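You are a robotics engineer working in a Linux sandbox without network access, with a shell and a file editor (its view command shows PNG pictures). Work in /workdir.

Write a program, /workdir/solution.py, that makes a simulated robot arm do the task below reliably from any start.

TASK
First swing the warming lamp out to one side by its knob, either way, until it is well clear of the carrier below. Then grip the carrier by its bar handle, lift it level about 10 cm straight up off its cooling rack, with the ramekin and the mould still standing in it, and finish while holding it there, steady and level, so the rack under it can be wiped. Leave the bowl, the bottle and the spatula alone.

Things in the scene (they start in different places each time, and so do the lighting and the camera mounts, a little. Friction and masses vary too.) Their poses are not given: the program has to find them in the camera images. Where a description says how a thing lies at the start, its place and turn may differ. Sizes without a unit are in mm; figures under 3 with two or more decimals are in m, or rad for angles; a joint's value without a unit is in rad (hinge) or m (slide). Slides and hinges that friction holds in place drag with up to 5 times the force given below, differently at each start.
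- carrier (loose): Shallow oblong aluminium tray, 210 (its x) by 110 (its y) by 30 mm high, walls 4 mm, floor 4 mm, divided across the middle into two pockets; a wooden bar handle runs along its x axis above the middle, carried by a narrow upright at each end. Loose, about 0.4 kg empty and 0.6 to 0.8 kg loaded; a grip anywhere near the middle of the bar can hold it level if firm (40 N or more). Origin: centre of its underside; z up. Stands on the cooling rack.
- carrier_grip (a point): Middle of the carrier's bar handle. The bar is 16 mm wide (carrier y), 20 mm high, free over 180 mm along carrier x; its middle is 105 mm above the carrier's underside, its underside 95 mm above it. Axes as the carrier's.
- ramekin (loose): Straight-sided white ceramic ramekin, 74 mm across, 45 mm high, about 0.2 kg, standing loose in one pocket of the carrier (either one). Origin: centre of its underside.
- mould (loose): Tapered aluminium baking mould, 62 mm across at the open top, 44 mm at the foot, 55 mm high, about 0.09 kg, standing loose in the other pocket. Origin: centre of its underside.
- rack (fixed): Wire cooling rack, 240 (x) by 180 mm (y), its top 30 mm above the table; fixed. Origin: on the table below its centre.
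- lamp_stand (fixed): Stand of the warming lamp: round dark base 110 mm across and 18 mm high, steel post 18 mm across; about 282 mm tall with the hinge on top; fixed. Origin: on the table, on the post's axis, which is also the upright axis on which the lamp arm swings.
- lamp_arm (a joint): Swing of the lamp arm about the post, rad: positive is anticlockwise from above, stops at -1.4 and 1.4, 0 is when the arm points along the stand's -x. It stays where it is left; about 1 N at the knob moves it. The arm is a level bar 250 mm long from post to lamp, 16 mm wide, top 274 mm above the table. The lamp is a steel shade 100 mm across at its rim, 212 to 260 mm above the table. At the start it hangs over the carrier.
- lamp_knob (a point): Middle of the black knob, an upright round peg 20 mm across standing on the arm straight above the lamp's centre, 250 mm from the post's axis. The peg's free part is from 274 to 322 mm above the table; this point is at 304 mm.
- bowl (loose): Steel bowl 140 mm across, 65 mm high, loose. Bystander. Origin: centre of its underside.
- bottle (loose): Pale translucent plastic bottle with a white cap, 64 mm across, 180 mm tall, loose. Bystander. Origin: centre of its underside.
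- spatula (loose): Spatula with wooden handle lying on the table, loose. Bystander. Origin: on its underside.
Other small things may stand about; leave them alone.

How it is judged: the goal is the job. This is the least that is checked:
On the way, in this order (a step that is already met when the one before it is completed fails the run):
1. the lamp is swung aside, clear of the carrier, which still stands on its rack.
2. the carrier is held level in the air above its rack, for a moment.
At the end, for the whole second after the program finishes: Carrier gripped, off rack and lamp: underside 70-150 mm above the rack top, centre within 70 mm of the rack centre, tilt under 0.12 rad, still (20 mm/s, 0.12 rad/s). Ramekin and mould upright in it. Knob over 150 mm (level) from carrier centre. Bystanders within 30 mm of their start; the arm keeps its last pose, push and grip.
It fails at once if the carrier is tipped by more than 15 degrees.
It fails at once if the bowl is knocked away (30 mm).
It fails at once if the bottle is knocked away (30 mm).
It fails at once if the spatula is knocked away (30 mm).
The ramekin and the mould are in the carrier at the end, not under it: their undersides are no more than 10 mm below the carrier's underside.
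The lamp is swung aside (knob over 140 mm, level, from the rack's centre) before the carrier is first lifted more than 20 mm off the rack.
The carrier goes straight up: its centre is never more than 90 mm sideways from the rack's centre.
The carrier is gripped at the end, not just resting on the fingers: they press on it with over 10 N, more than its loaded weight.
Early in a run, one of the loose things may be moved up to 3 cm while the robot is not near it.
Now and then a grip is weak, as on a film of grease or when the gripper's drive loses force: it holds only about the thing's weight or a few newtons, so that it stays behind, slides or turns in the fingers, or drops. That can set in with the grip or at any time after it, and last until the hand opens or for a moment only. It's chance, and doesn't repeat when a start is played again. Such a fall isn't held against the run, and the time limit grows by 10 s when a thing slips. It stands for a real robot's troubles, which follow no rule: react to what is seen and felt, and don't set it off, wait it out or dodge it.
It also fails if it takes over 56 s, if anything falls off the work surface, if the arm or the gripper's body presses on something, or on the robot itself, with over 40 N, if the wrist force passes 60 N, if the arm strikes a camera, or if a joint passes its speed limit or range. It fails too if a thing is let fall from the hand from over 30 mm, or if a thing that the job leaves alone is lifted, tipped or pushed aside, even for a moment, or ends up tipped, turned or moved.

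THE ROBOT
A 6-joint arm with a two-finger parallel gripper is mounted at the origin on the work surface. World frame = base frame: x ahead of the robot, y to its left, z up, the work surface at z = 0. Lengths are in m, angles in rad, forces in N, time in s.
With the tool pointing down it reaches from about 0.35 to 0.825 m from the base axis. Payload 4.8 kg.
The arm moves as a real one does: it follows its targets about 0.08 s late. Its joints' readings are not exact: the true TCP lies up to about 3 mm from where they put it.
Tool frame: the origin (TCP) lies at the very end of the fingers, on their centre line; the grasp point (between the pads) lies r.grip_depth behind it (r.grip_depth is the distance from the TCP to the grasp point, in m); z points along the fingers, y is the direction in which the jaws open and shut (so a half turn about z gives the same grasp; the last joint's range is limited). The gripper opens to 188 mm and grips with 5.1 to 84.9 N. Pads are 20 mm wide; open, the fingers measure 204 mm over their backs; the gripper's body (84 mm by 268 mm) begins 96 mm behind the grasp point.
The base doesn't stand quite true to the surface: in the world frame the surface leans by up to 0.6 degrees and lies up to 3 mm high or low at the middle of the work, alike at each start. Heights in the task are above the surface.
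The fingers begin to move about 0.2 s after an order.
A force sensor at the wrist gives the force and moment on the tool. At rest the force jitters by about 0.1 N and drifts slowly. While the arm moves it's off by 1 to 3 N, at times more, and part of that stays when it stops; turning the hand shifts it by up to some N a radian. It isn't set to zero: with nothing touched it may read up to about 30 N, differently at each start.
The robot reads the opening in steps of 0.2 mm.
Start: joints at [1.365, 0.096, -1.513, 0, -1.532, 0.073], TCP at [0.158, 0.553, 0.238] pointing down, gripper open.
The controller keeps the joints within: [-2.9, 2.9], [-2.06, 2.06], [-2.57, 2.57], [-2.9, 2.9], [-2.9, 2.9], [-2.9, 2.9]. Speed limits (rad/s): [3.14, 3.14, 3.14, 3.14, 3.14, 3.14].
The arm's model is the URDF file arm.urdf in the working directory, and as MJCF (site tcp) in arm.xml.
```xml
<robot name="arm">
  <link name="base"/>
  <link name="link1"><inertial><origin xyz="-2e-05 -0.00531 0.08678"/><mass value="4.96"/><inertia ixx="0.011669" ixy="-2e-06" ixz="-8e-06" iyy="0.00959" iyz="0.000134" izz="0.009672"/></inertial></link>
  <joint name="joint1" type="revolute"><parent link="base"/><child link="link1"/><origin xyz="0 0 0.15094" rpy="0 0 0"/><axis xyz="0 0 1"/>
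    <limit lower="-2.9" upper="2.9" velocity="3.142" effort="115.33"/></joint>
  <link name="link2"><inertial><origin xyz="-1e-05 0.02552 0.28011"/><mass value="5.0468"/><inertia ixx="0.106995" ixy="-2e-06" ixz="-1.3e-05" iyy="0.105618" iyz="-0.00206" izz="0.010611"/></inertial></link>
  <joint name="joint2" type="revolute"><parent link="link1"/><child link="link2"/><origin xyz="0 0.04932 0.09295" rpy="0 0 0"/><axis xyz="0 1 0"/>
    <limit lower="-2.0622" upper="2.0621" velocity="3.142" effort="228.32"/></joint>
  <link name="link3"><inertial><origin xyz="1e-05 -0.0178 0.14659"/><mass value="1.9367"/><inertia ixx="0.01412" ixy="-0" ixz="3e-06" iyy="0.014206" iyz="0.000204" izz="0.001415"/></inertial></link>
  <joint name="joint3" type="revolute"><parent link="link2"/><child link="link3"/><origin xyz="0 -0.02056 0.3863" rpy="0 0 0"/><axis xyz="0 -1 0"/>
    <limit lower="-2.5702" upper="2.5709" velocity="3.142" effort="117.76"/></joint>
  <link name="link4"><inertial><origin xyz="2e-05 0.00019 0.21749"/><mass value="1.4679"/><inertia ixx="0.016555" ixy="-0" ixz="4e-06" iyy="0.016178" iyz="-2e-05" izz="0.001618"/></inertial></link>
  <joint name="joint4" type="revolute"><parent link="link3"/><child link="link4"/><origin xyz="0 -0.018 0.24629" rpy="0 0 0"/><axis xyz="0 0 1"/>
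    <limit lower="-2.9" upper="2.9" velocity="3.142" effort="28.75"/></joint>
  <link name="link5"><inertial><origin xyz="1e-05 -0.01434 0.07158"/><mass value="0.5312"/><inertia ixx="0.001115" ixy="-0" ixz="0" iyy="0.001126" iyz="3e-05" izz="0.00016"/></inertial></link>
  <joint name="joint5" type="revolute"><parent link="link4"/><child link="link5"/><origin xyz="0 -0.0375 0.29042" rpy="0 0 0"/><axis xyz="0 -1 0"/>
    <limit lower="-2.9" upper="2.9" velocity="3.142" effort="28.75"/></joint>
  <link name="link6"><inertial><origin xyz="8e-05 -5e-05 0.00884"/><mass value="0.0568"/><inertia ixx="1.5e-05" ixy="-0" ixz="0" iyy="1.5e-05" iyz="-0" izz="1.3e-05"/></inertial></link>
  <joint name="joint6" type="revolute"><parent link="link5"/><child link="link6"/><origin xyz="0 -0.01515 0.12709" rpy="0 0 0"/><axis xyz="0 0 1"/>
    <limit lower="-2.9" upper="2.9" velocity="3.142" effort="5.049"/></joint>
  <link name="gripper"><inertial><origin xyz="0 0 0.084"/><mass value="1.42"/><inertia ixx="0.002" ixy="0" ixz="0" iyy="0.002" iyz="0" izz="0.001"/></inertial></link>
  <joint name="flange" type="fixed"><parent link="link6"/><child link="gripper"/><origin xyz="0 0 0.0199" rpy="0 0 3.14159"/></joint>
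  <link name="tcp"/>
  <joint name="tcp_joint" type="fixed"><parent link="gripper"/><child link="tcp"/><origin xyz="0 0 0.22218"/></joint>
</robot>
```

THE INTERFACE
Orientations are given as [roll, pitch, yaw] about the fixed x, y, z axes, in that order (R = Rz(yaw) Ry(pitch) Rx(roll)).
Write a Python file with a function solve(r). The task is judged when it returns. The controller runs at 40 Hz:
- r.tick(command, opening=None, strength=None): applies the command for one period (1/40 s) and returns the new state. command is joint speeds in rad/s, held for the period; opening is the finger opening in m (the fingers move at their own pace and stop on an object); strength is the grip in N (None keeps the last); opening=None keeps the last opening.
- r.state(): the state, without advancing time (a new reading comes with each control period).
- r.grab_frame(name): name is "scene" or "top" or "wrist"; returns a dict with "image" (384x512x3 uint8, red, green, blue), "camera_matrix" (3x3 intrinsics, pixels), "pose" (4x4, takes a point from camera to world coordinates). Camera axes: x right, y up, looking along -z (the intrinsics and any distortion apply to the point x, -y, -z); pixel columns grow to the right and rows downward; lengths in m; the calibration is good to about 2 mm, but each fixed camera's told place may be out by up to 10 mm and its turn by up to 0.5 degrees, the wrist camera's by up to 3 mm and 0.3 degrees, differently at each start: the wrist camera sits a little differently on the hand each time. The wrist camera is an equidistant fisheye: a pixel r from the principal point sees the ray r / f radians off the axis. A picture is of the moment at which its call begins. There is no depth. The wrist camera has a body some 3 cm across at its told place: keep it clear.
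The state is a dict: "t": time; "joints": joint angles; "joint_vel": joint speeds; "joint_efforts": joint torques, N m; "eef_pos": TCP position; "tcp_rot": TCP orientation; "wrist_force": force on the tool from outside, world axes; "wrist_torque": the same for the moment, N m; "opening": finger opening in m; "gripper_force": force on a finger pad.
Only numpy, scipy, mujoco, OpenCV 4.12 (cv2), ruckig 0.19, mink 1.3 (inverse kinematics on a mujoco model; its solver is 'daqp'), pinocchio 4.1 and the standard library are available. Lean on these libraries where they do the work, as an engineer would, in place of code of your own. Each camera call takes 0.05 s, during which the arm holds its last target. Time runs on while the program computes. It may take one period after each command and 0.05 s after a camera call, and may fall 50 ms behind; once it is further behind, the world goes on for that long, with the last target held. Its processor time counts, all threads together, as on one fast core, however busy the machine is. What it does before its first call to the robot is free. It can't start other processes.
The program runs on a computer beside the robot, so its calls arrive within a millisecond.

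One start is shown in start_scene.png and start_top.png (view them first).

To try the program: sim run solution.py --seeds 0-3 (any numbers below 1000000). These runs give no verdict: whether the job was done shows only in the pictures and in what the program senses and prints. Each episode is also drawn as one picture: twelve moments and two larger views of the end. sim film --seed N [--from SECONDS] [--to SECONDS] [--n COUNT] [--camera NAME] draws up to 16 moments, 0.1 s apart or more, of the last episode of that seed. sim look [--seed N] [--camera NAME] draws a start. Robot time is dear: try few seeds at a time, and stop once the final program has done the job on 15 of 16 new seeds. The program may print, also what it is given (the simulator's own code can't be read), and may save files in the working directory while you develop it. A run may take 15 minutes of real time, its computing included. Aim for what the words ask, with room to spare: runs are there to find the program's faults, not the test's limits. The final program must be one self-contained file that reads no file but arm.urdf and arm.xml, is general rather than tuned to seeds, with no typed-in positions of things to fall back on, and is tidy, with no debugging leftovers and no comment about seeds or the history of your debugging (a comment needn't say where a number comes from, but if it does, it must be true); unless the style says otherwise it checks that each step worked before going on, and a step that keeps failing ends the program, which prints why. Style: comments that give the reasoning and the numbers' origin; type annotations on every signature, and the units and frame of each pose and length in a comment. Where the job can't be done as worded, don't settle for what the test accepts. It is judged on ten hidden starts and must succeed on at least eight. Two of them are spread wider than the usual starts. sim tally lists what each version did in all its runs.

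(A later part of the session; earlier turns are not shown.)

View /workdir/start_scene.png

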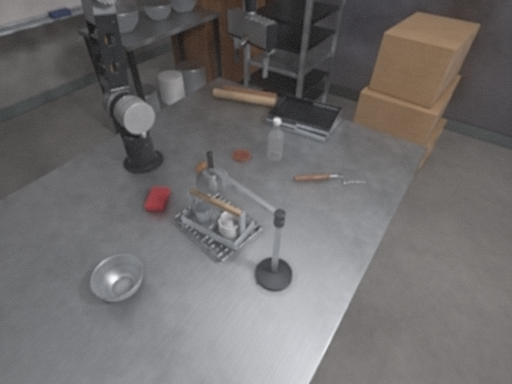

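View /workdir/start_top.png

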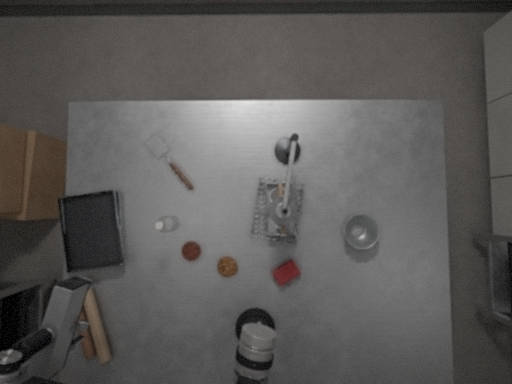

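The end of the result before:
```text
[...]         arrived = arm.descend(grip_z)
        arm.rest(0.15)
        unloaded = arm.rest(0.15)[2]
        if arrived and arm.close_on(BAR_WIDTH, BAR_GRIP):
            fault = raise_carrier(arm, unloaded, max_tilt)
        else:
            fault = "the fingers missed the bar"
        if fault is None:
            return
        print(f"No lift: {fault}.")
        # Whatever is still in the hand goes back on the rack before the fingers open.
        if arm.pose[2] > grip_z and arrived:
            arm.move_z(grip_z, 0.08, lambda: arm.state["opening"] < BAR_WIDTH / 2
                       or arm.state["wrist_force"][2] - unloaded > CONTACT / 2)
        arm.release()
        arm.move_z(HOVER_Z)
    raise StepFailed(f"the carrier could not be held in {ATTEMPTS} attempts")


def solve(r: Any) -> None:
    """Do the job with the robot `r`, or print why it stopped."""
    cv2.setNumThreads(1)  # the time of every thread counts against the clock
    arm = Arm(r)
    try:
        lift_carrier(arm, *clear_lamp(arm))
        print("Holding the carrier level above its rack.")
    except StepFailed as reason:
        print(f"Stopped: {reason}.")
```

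```bash
cd /workdir; sim run solution.py --seeds 100-107
```

```text
seed 100: ran (27.01 s, 0.33 s of it while the program computed)
  peaks (forces smoothed over 0.04 s; joint_speed as a share of its limit): {'wrist_N': 6.79, 'joint_speed': 0.59}
  printed:
    The lamp is 284 mm aside.
    Holding the carrier level above its rack.
seed 101: ran (27.12 s, 0.33 s of it while the program computed)
  peaks (forces smoothed over 0.04 s; joint_speed as a share of its limit): {'wrist_N': 7.33, 'joint_speed': 0.53}
  printed:
    The lamp is 262 mm aside.
    Holding the carrier level above its rack.
seed 102: ran (27.05 s, 0.33 s of it while the program computed)
  peaks (forces smoothed over 0.04 s; joint_speed as a share of its limit): {'wrist_N': 7.17, 'joint_speed': 0.59}
  printed:
    The lamp is 247 mm aside.
    Holding the carrier level above its rack.
seed 103: ran (27.44 s, 0.34 s of it while the program computed)
  peaks (forces smoothed over 0.04 s; joint_speed as a share of its limit): {'wrist_N': 7.14, 'joint_speed': 0.63}
  printed:
    The lamp is 305 mm aside.
    Holding the carrier level above its rack.
seed 104: ran (26.92 s, 0.32 s of it while the program computed)
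  peaks (forces smoothed over 0.04 s; joint_speed as a share of its limit): {'wrist_N': 7.67, 'joint_speed': 0.59}
  printed:
    The lamp is 241 mm aside.
    Holding the carrier level above its rack.
seed 105: ran (33.84 s, 0.44 s of it while the program computed)
  peaks (forces smoothed over 0.04 s; joint_speed as a share of its limit): {'wrist_N': 7.49, 'joint_speed': 0.57}
  printed:
    The lamp is 261 mm aside.
    No lift: the grip gave way.
    Holding the carrier level above its rack.
seed 106: ran (27.13 s, 0.31 s of it while the program computed)
  peaks (forces smoothed over 0.04 s; joint_speed as a share of its limit): {'wrist_N': 8.44, 'joint_speed': 0.58}
  printed:
    The lamp is 210 mm aside.
    Holding the carrier level above its rack.
seed 107: ran (27.47 s, 0.32 s of it while the program computed)
  peaks (forces smoothed over 0.04 s; joint_speed as a share of its limit): {'wrist_N': 7.73, 'joint_speed': 0.56}
  printed:
    The lamp is 243 mm aside.
    Holding the carrier level above its rack.
seed 100 drawn, picture: /workdir/pics/film_29_100.png
seed 101 drawn, picture: /workdir/pics/film_29_101.png
seed 102 drawn, picture: /workdir/pics/film_29_102.png
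seed 103 drawn, picture: /workdir/pics/film_29_103.png
seed 104 drawn, picture: /workdir/pics/film_29_104.png
seed 105 drawn, picture: /workdir/pics/film_29_105.png
seed 106 drawn, picture: /workdir/pics/film_29_106.png
seed 107 drawn, picture: /workdir/pics/film_29_107.png
8 run
```

```bash
cd /workdir; sim run solution.py --seeds 108-115 | grep -v drawn; sim tally; python -c "
import cv2,glob,numpy as np
I=[]
for s in range(100,116):
    im=cv2.imread(glob.glob(f'pics/film_*_{s}.png')[0])
    a=cv2.resize(im[490:640,965:1115],(300,300),interpolation=cv2.INTER_CUBIC); b=im[690:990,210:410]
    t=np.hstack([a,b]); cv2.putText(t,str(s),(5,20),0,.6,(0,255,255),2); I.append(t)
cv2.imwrite('m1.png',np.vstack([np.hstack(I[i:i+4]) for i in range(0,16,4)]))"
```

View /workdir/m1.png

```text
seed 108: ran (27.57 s, 0.33 s of it while the program computed)
  peaks (forces smoothed over 0.04 s; joint_speed as a share of its limit): {'wrist_N': 7.41, 'joint_speed': 0.54}
  printed:
    The lamp is 221 mm aside.
    Holding the carrier level above its rack.
seed 109: ran (26.87 s, 0.34 s of it while the program computed)
  peaks (forces smoothed over 0.04 s; joint_speed as a share of its limit): {'wrist_N': 9.06, 'joint_speed': 0.58}
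  printed:
    The lamp is 228 mm aside.
    Holding the carrier level above its rack.
seed 110: ran (44.05 s, 0.6 s of it while the program computed)
  peaks (forces smoothed over 0.04 s; joint_speed as a share of its limit): {'wrist_N': 17.7, 'joint_speed': 0.53}
  printed:
    The lamp is 236 mm aside.
    No lift: the grip gave way.
    No lift: the grip gave way.
    Holding the carrier level above its rack.
seed 111: ran (34.36 s, 0.43 s of it while the program computed)
  peaks (forces smoothed over 0.04 s; joint_speed as a share of its limit): {'wrist_N': 6.59, 'joint_speed': 0.56}
  printed:
    The lamp is 259 mm aside.
    No lift: the grip gave way.
    Holding the carrier level above its rack.
seed 112: ran (27.11 s, 0.33 s of it while the program computed)
  peaks (forces smoothed over 0.04 s; joint_speed as a share of its limit): {'wrist_N': 7.21, 'joint_speed': 0.59}
  printed:
    The lamp is 225 mm aside.
    Holding the carrier level above its rack.
seed 113: ran (27.54 s, 0.32 s of it while the program computed)
  peaks (forces smoothed over 0.04 s; joint_speed as a share of its limit): {'wrist_N': 7.8, 'joint_speed': 0.57}
  printed:
    The lamp is 243 mm aside.
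    Holding the carrier level above its rack.
seed 114: ran (27.36 s, 0.33 s of it while the program computed)
  peaks (forces smoothed over 0.04 s; joint_speed as a share of its limit): {'wrist_N': 6.66, 'joint_speed': 0.63}
  printed:
    The lamp is 250 mm aside.
    Holding the carrier level above its rack.
seed 115: ran (27.17 s, 0.33 s of it while the program computed)
  peaks (forces smoothed over 0.04 s; joint_speed as a share of its limit): {'wrist_N': 6.92, 'joint_speed': 0.54}
  printed:
    The lamp is 305 mm aside.
    Holding the carrier level above its rack.
8 run
version 1, probe.py: 1 runs, on seeds 0; peak wrist force 0 N, highest fall 0 mm, largest shift of a thing to be left alone 0 mm
version 2, probe.py: 6 runs, on seeds 0-5; peak wrist force 3 N, highest fall 0 mm, largest shift of a thing to be left alone 0 mm
version 3, dev.py: 3 runs, on seeds 0-2; peak wrist force 10 N, highest fall 0 mm, largest shift of a thing to be left alone 0 mm
version 4, dev.py: 8 runs, on seeds 3-10; peak wrist force 8 N, highest fall 0 mm, largest shift of a thing to be left alone 0 mm
version 5, fault.py: 2 runs, on seeds 3-4; peak wrist force 14 N, highest fall 59 mm, largest shift of a thing to be left alone 0 mm
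version 6, dev.py: 1 runs, on seeds 6; peak wrist force 8 N, highest fall 0 mm, largest shift of a thing to be left alone 0 mm
version 7, solution.py as it stands: 16 runs, on seeds 100-115; peak wrist force 18 N, highest fall 0 mm, largest shift of a thing to be left alone 0 mm
```

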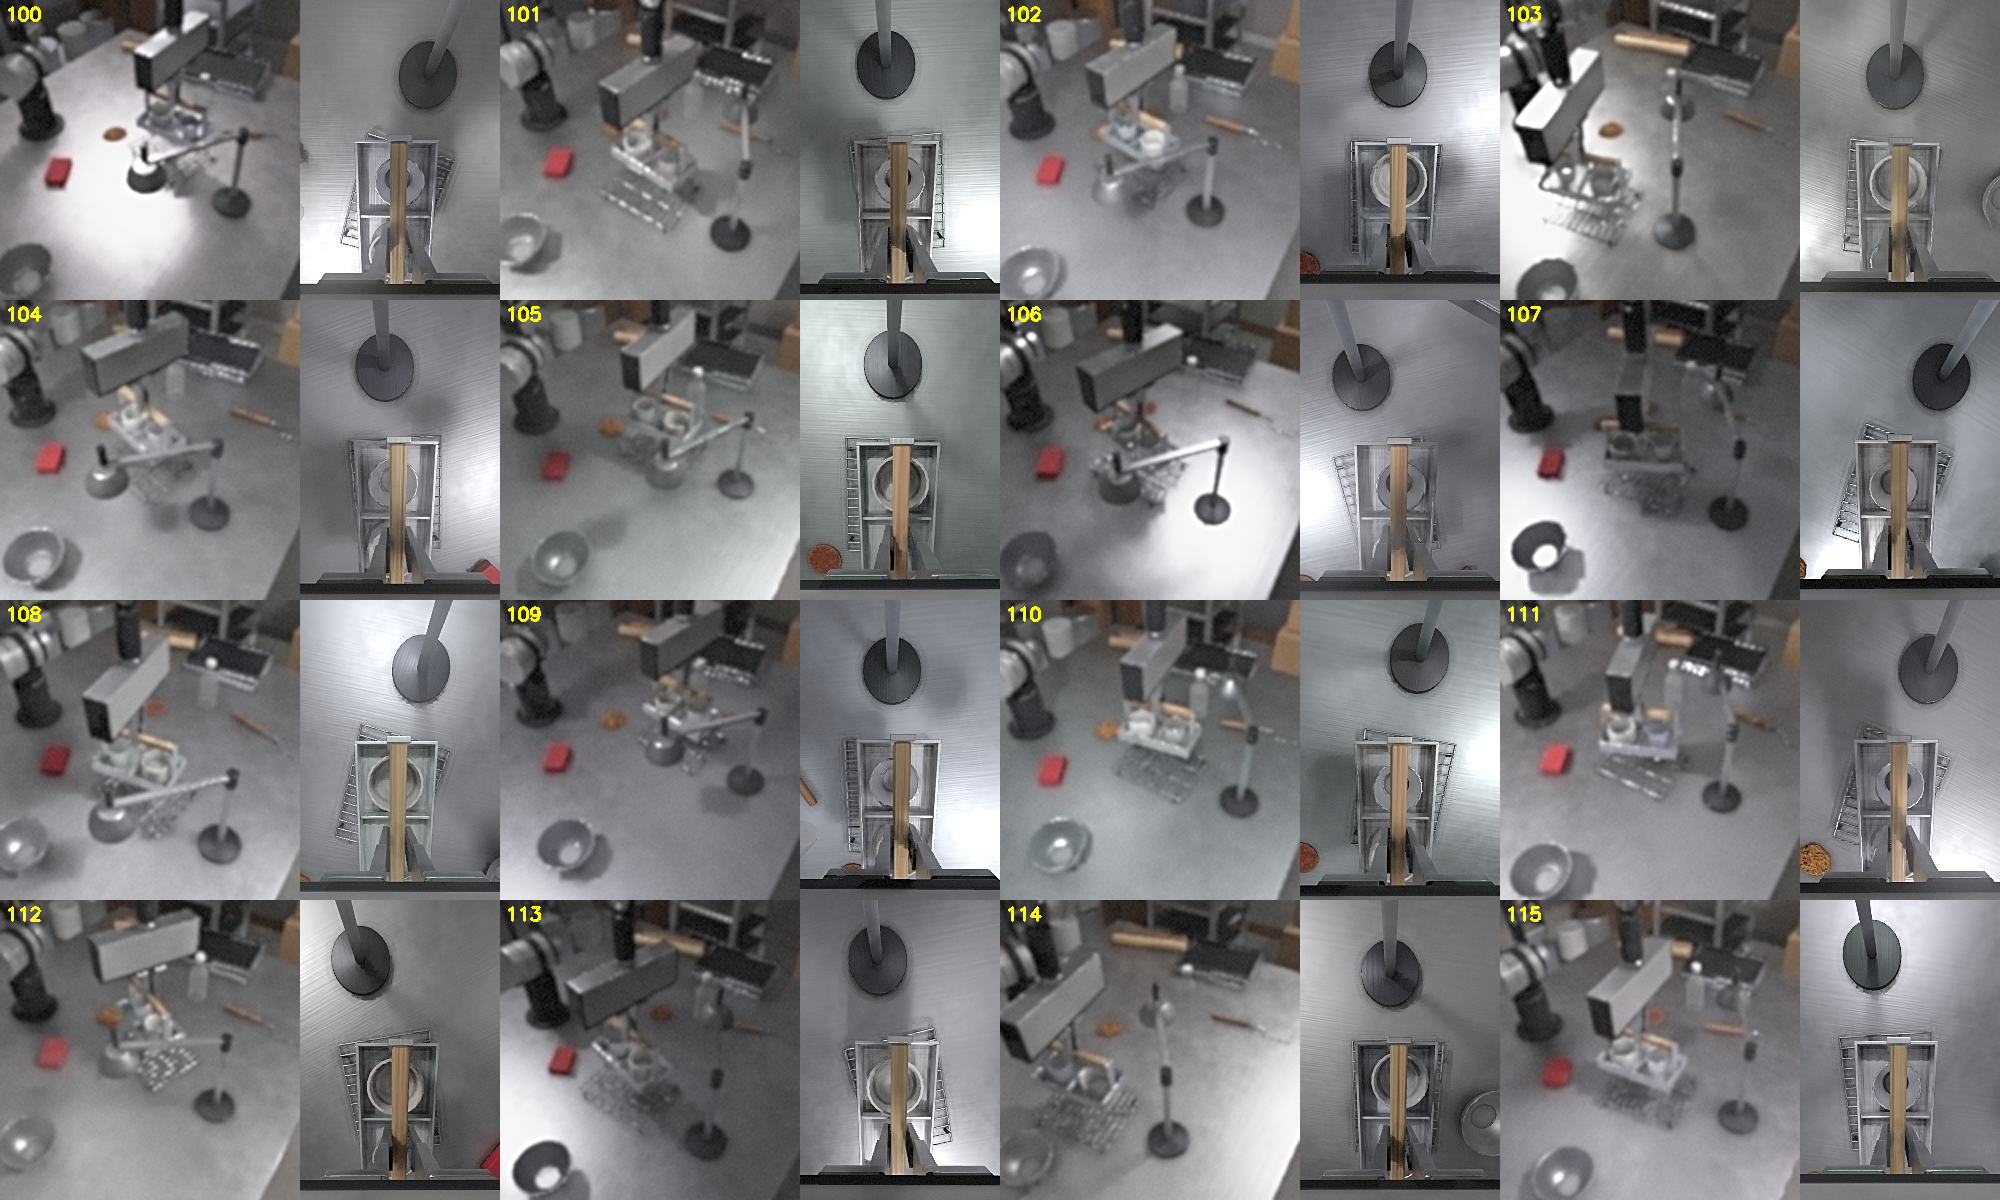

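```bash
cd /workdir; rm -rf data __pycache__ probe.py vis.py t1.py t2.py tail.py mkdev.py dev.py fault.py ed.py show.py tr.py log0 m1.png m2.png; ls; grep -niE 'seed|pickle|debug|open\(' solution.py; sim tally | tail -1
```

```text
arm.urdf
arm.xml
pics
solution.py
start_scene.png
start_top.png
version 7, solution.py as it stands: 16 runs, on seeds 100-115; peak wrist force 18 N, highest fall 0 mm, largest shift of a thing to be left alone 0 mm
```

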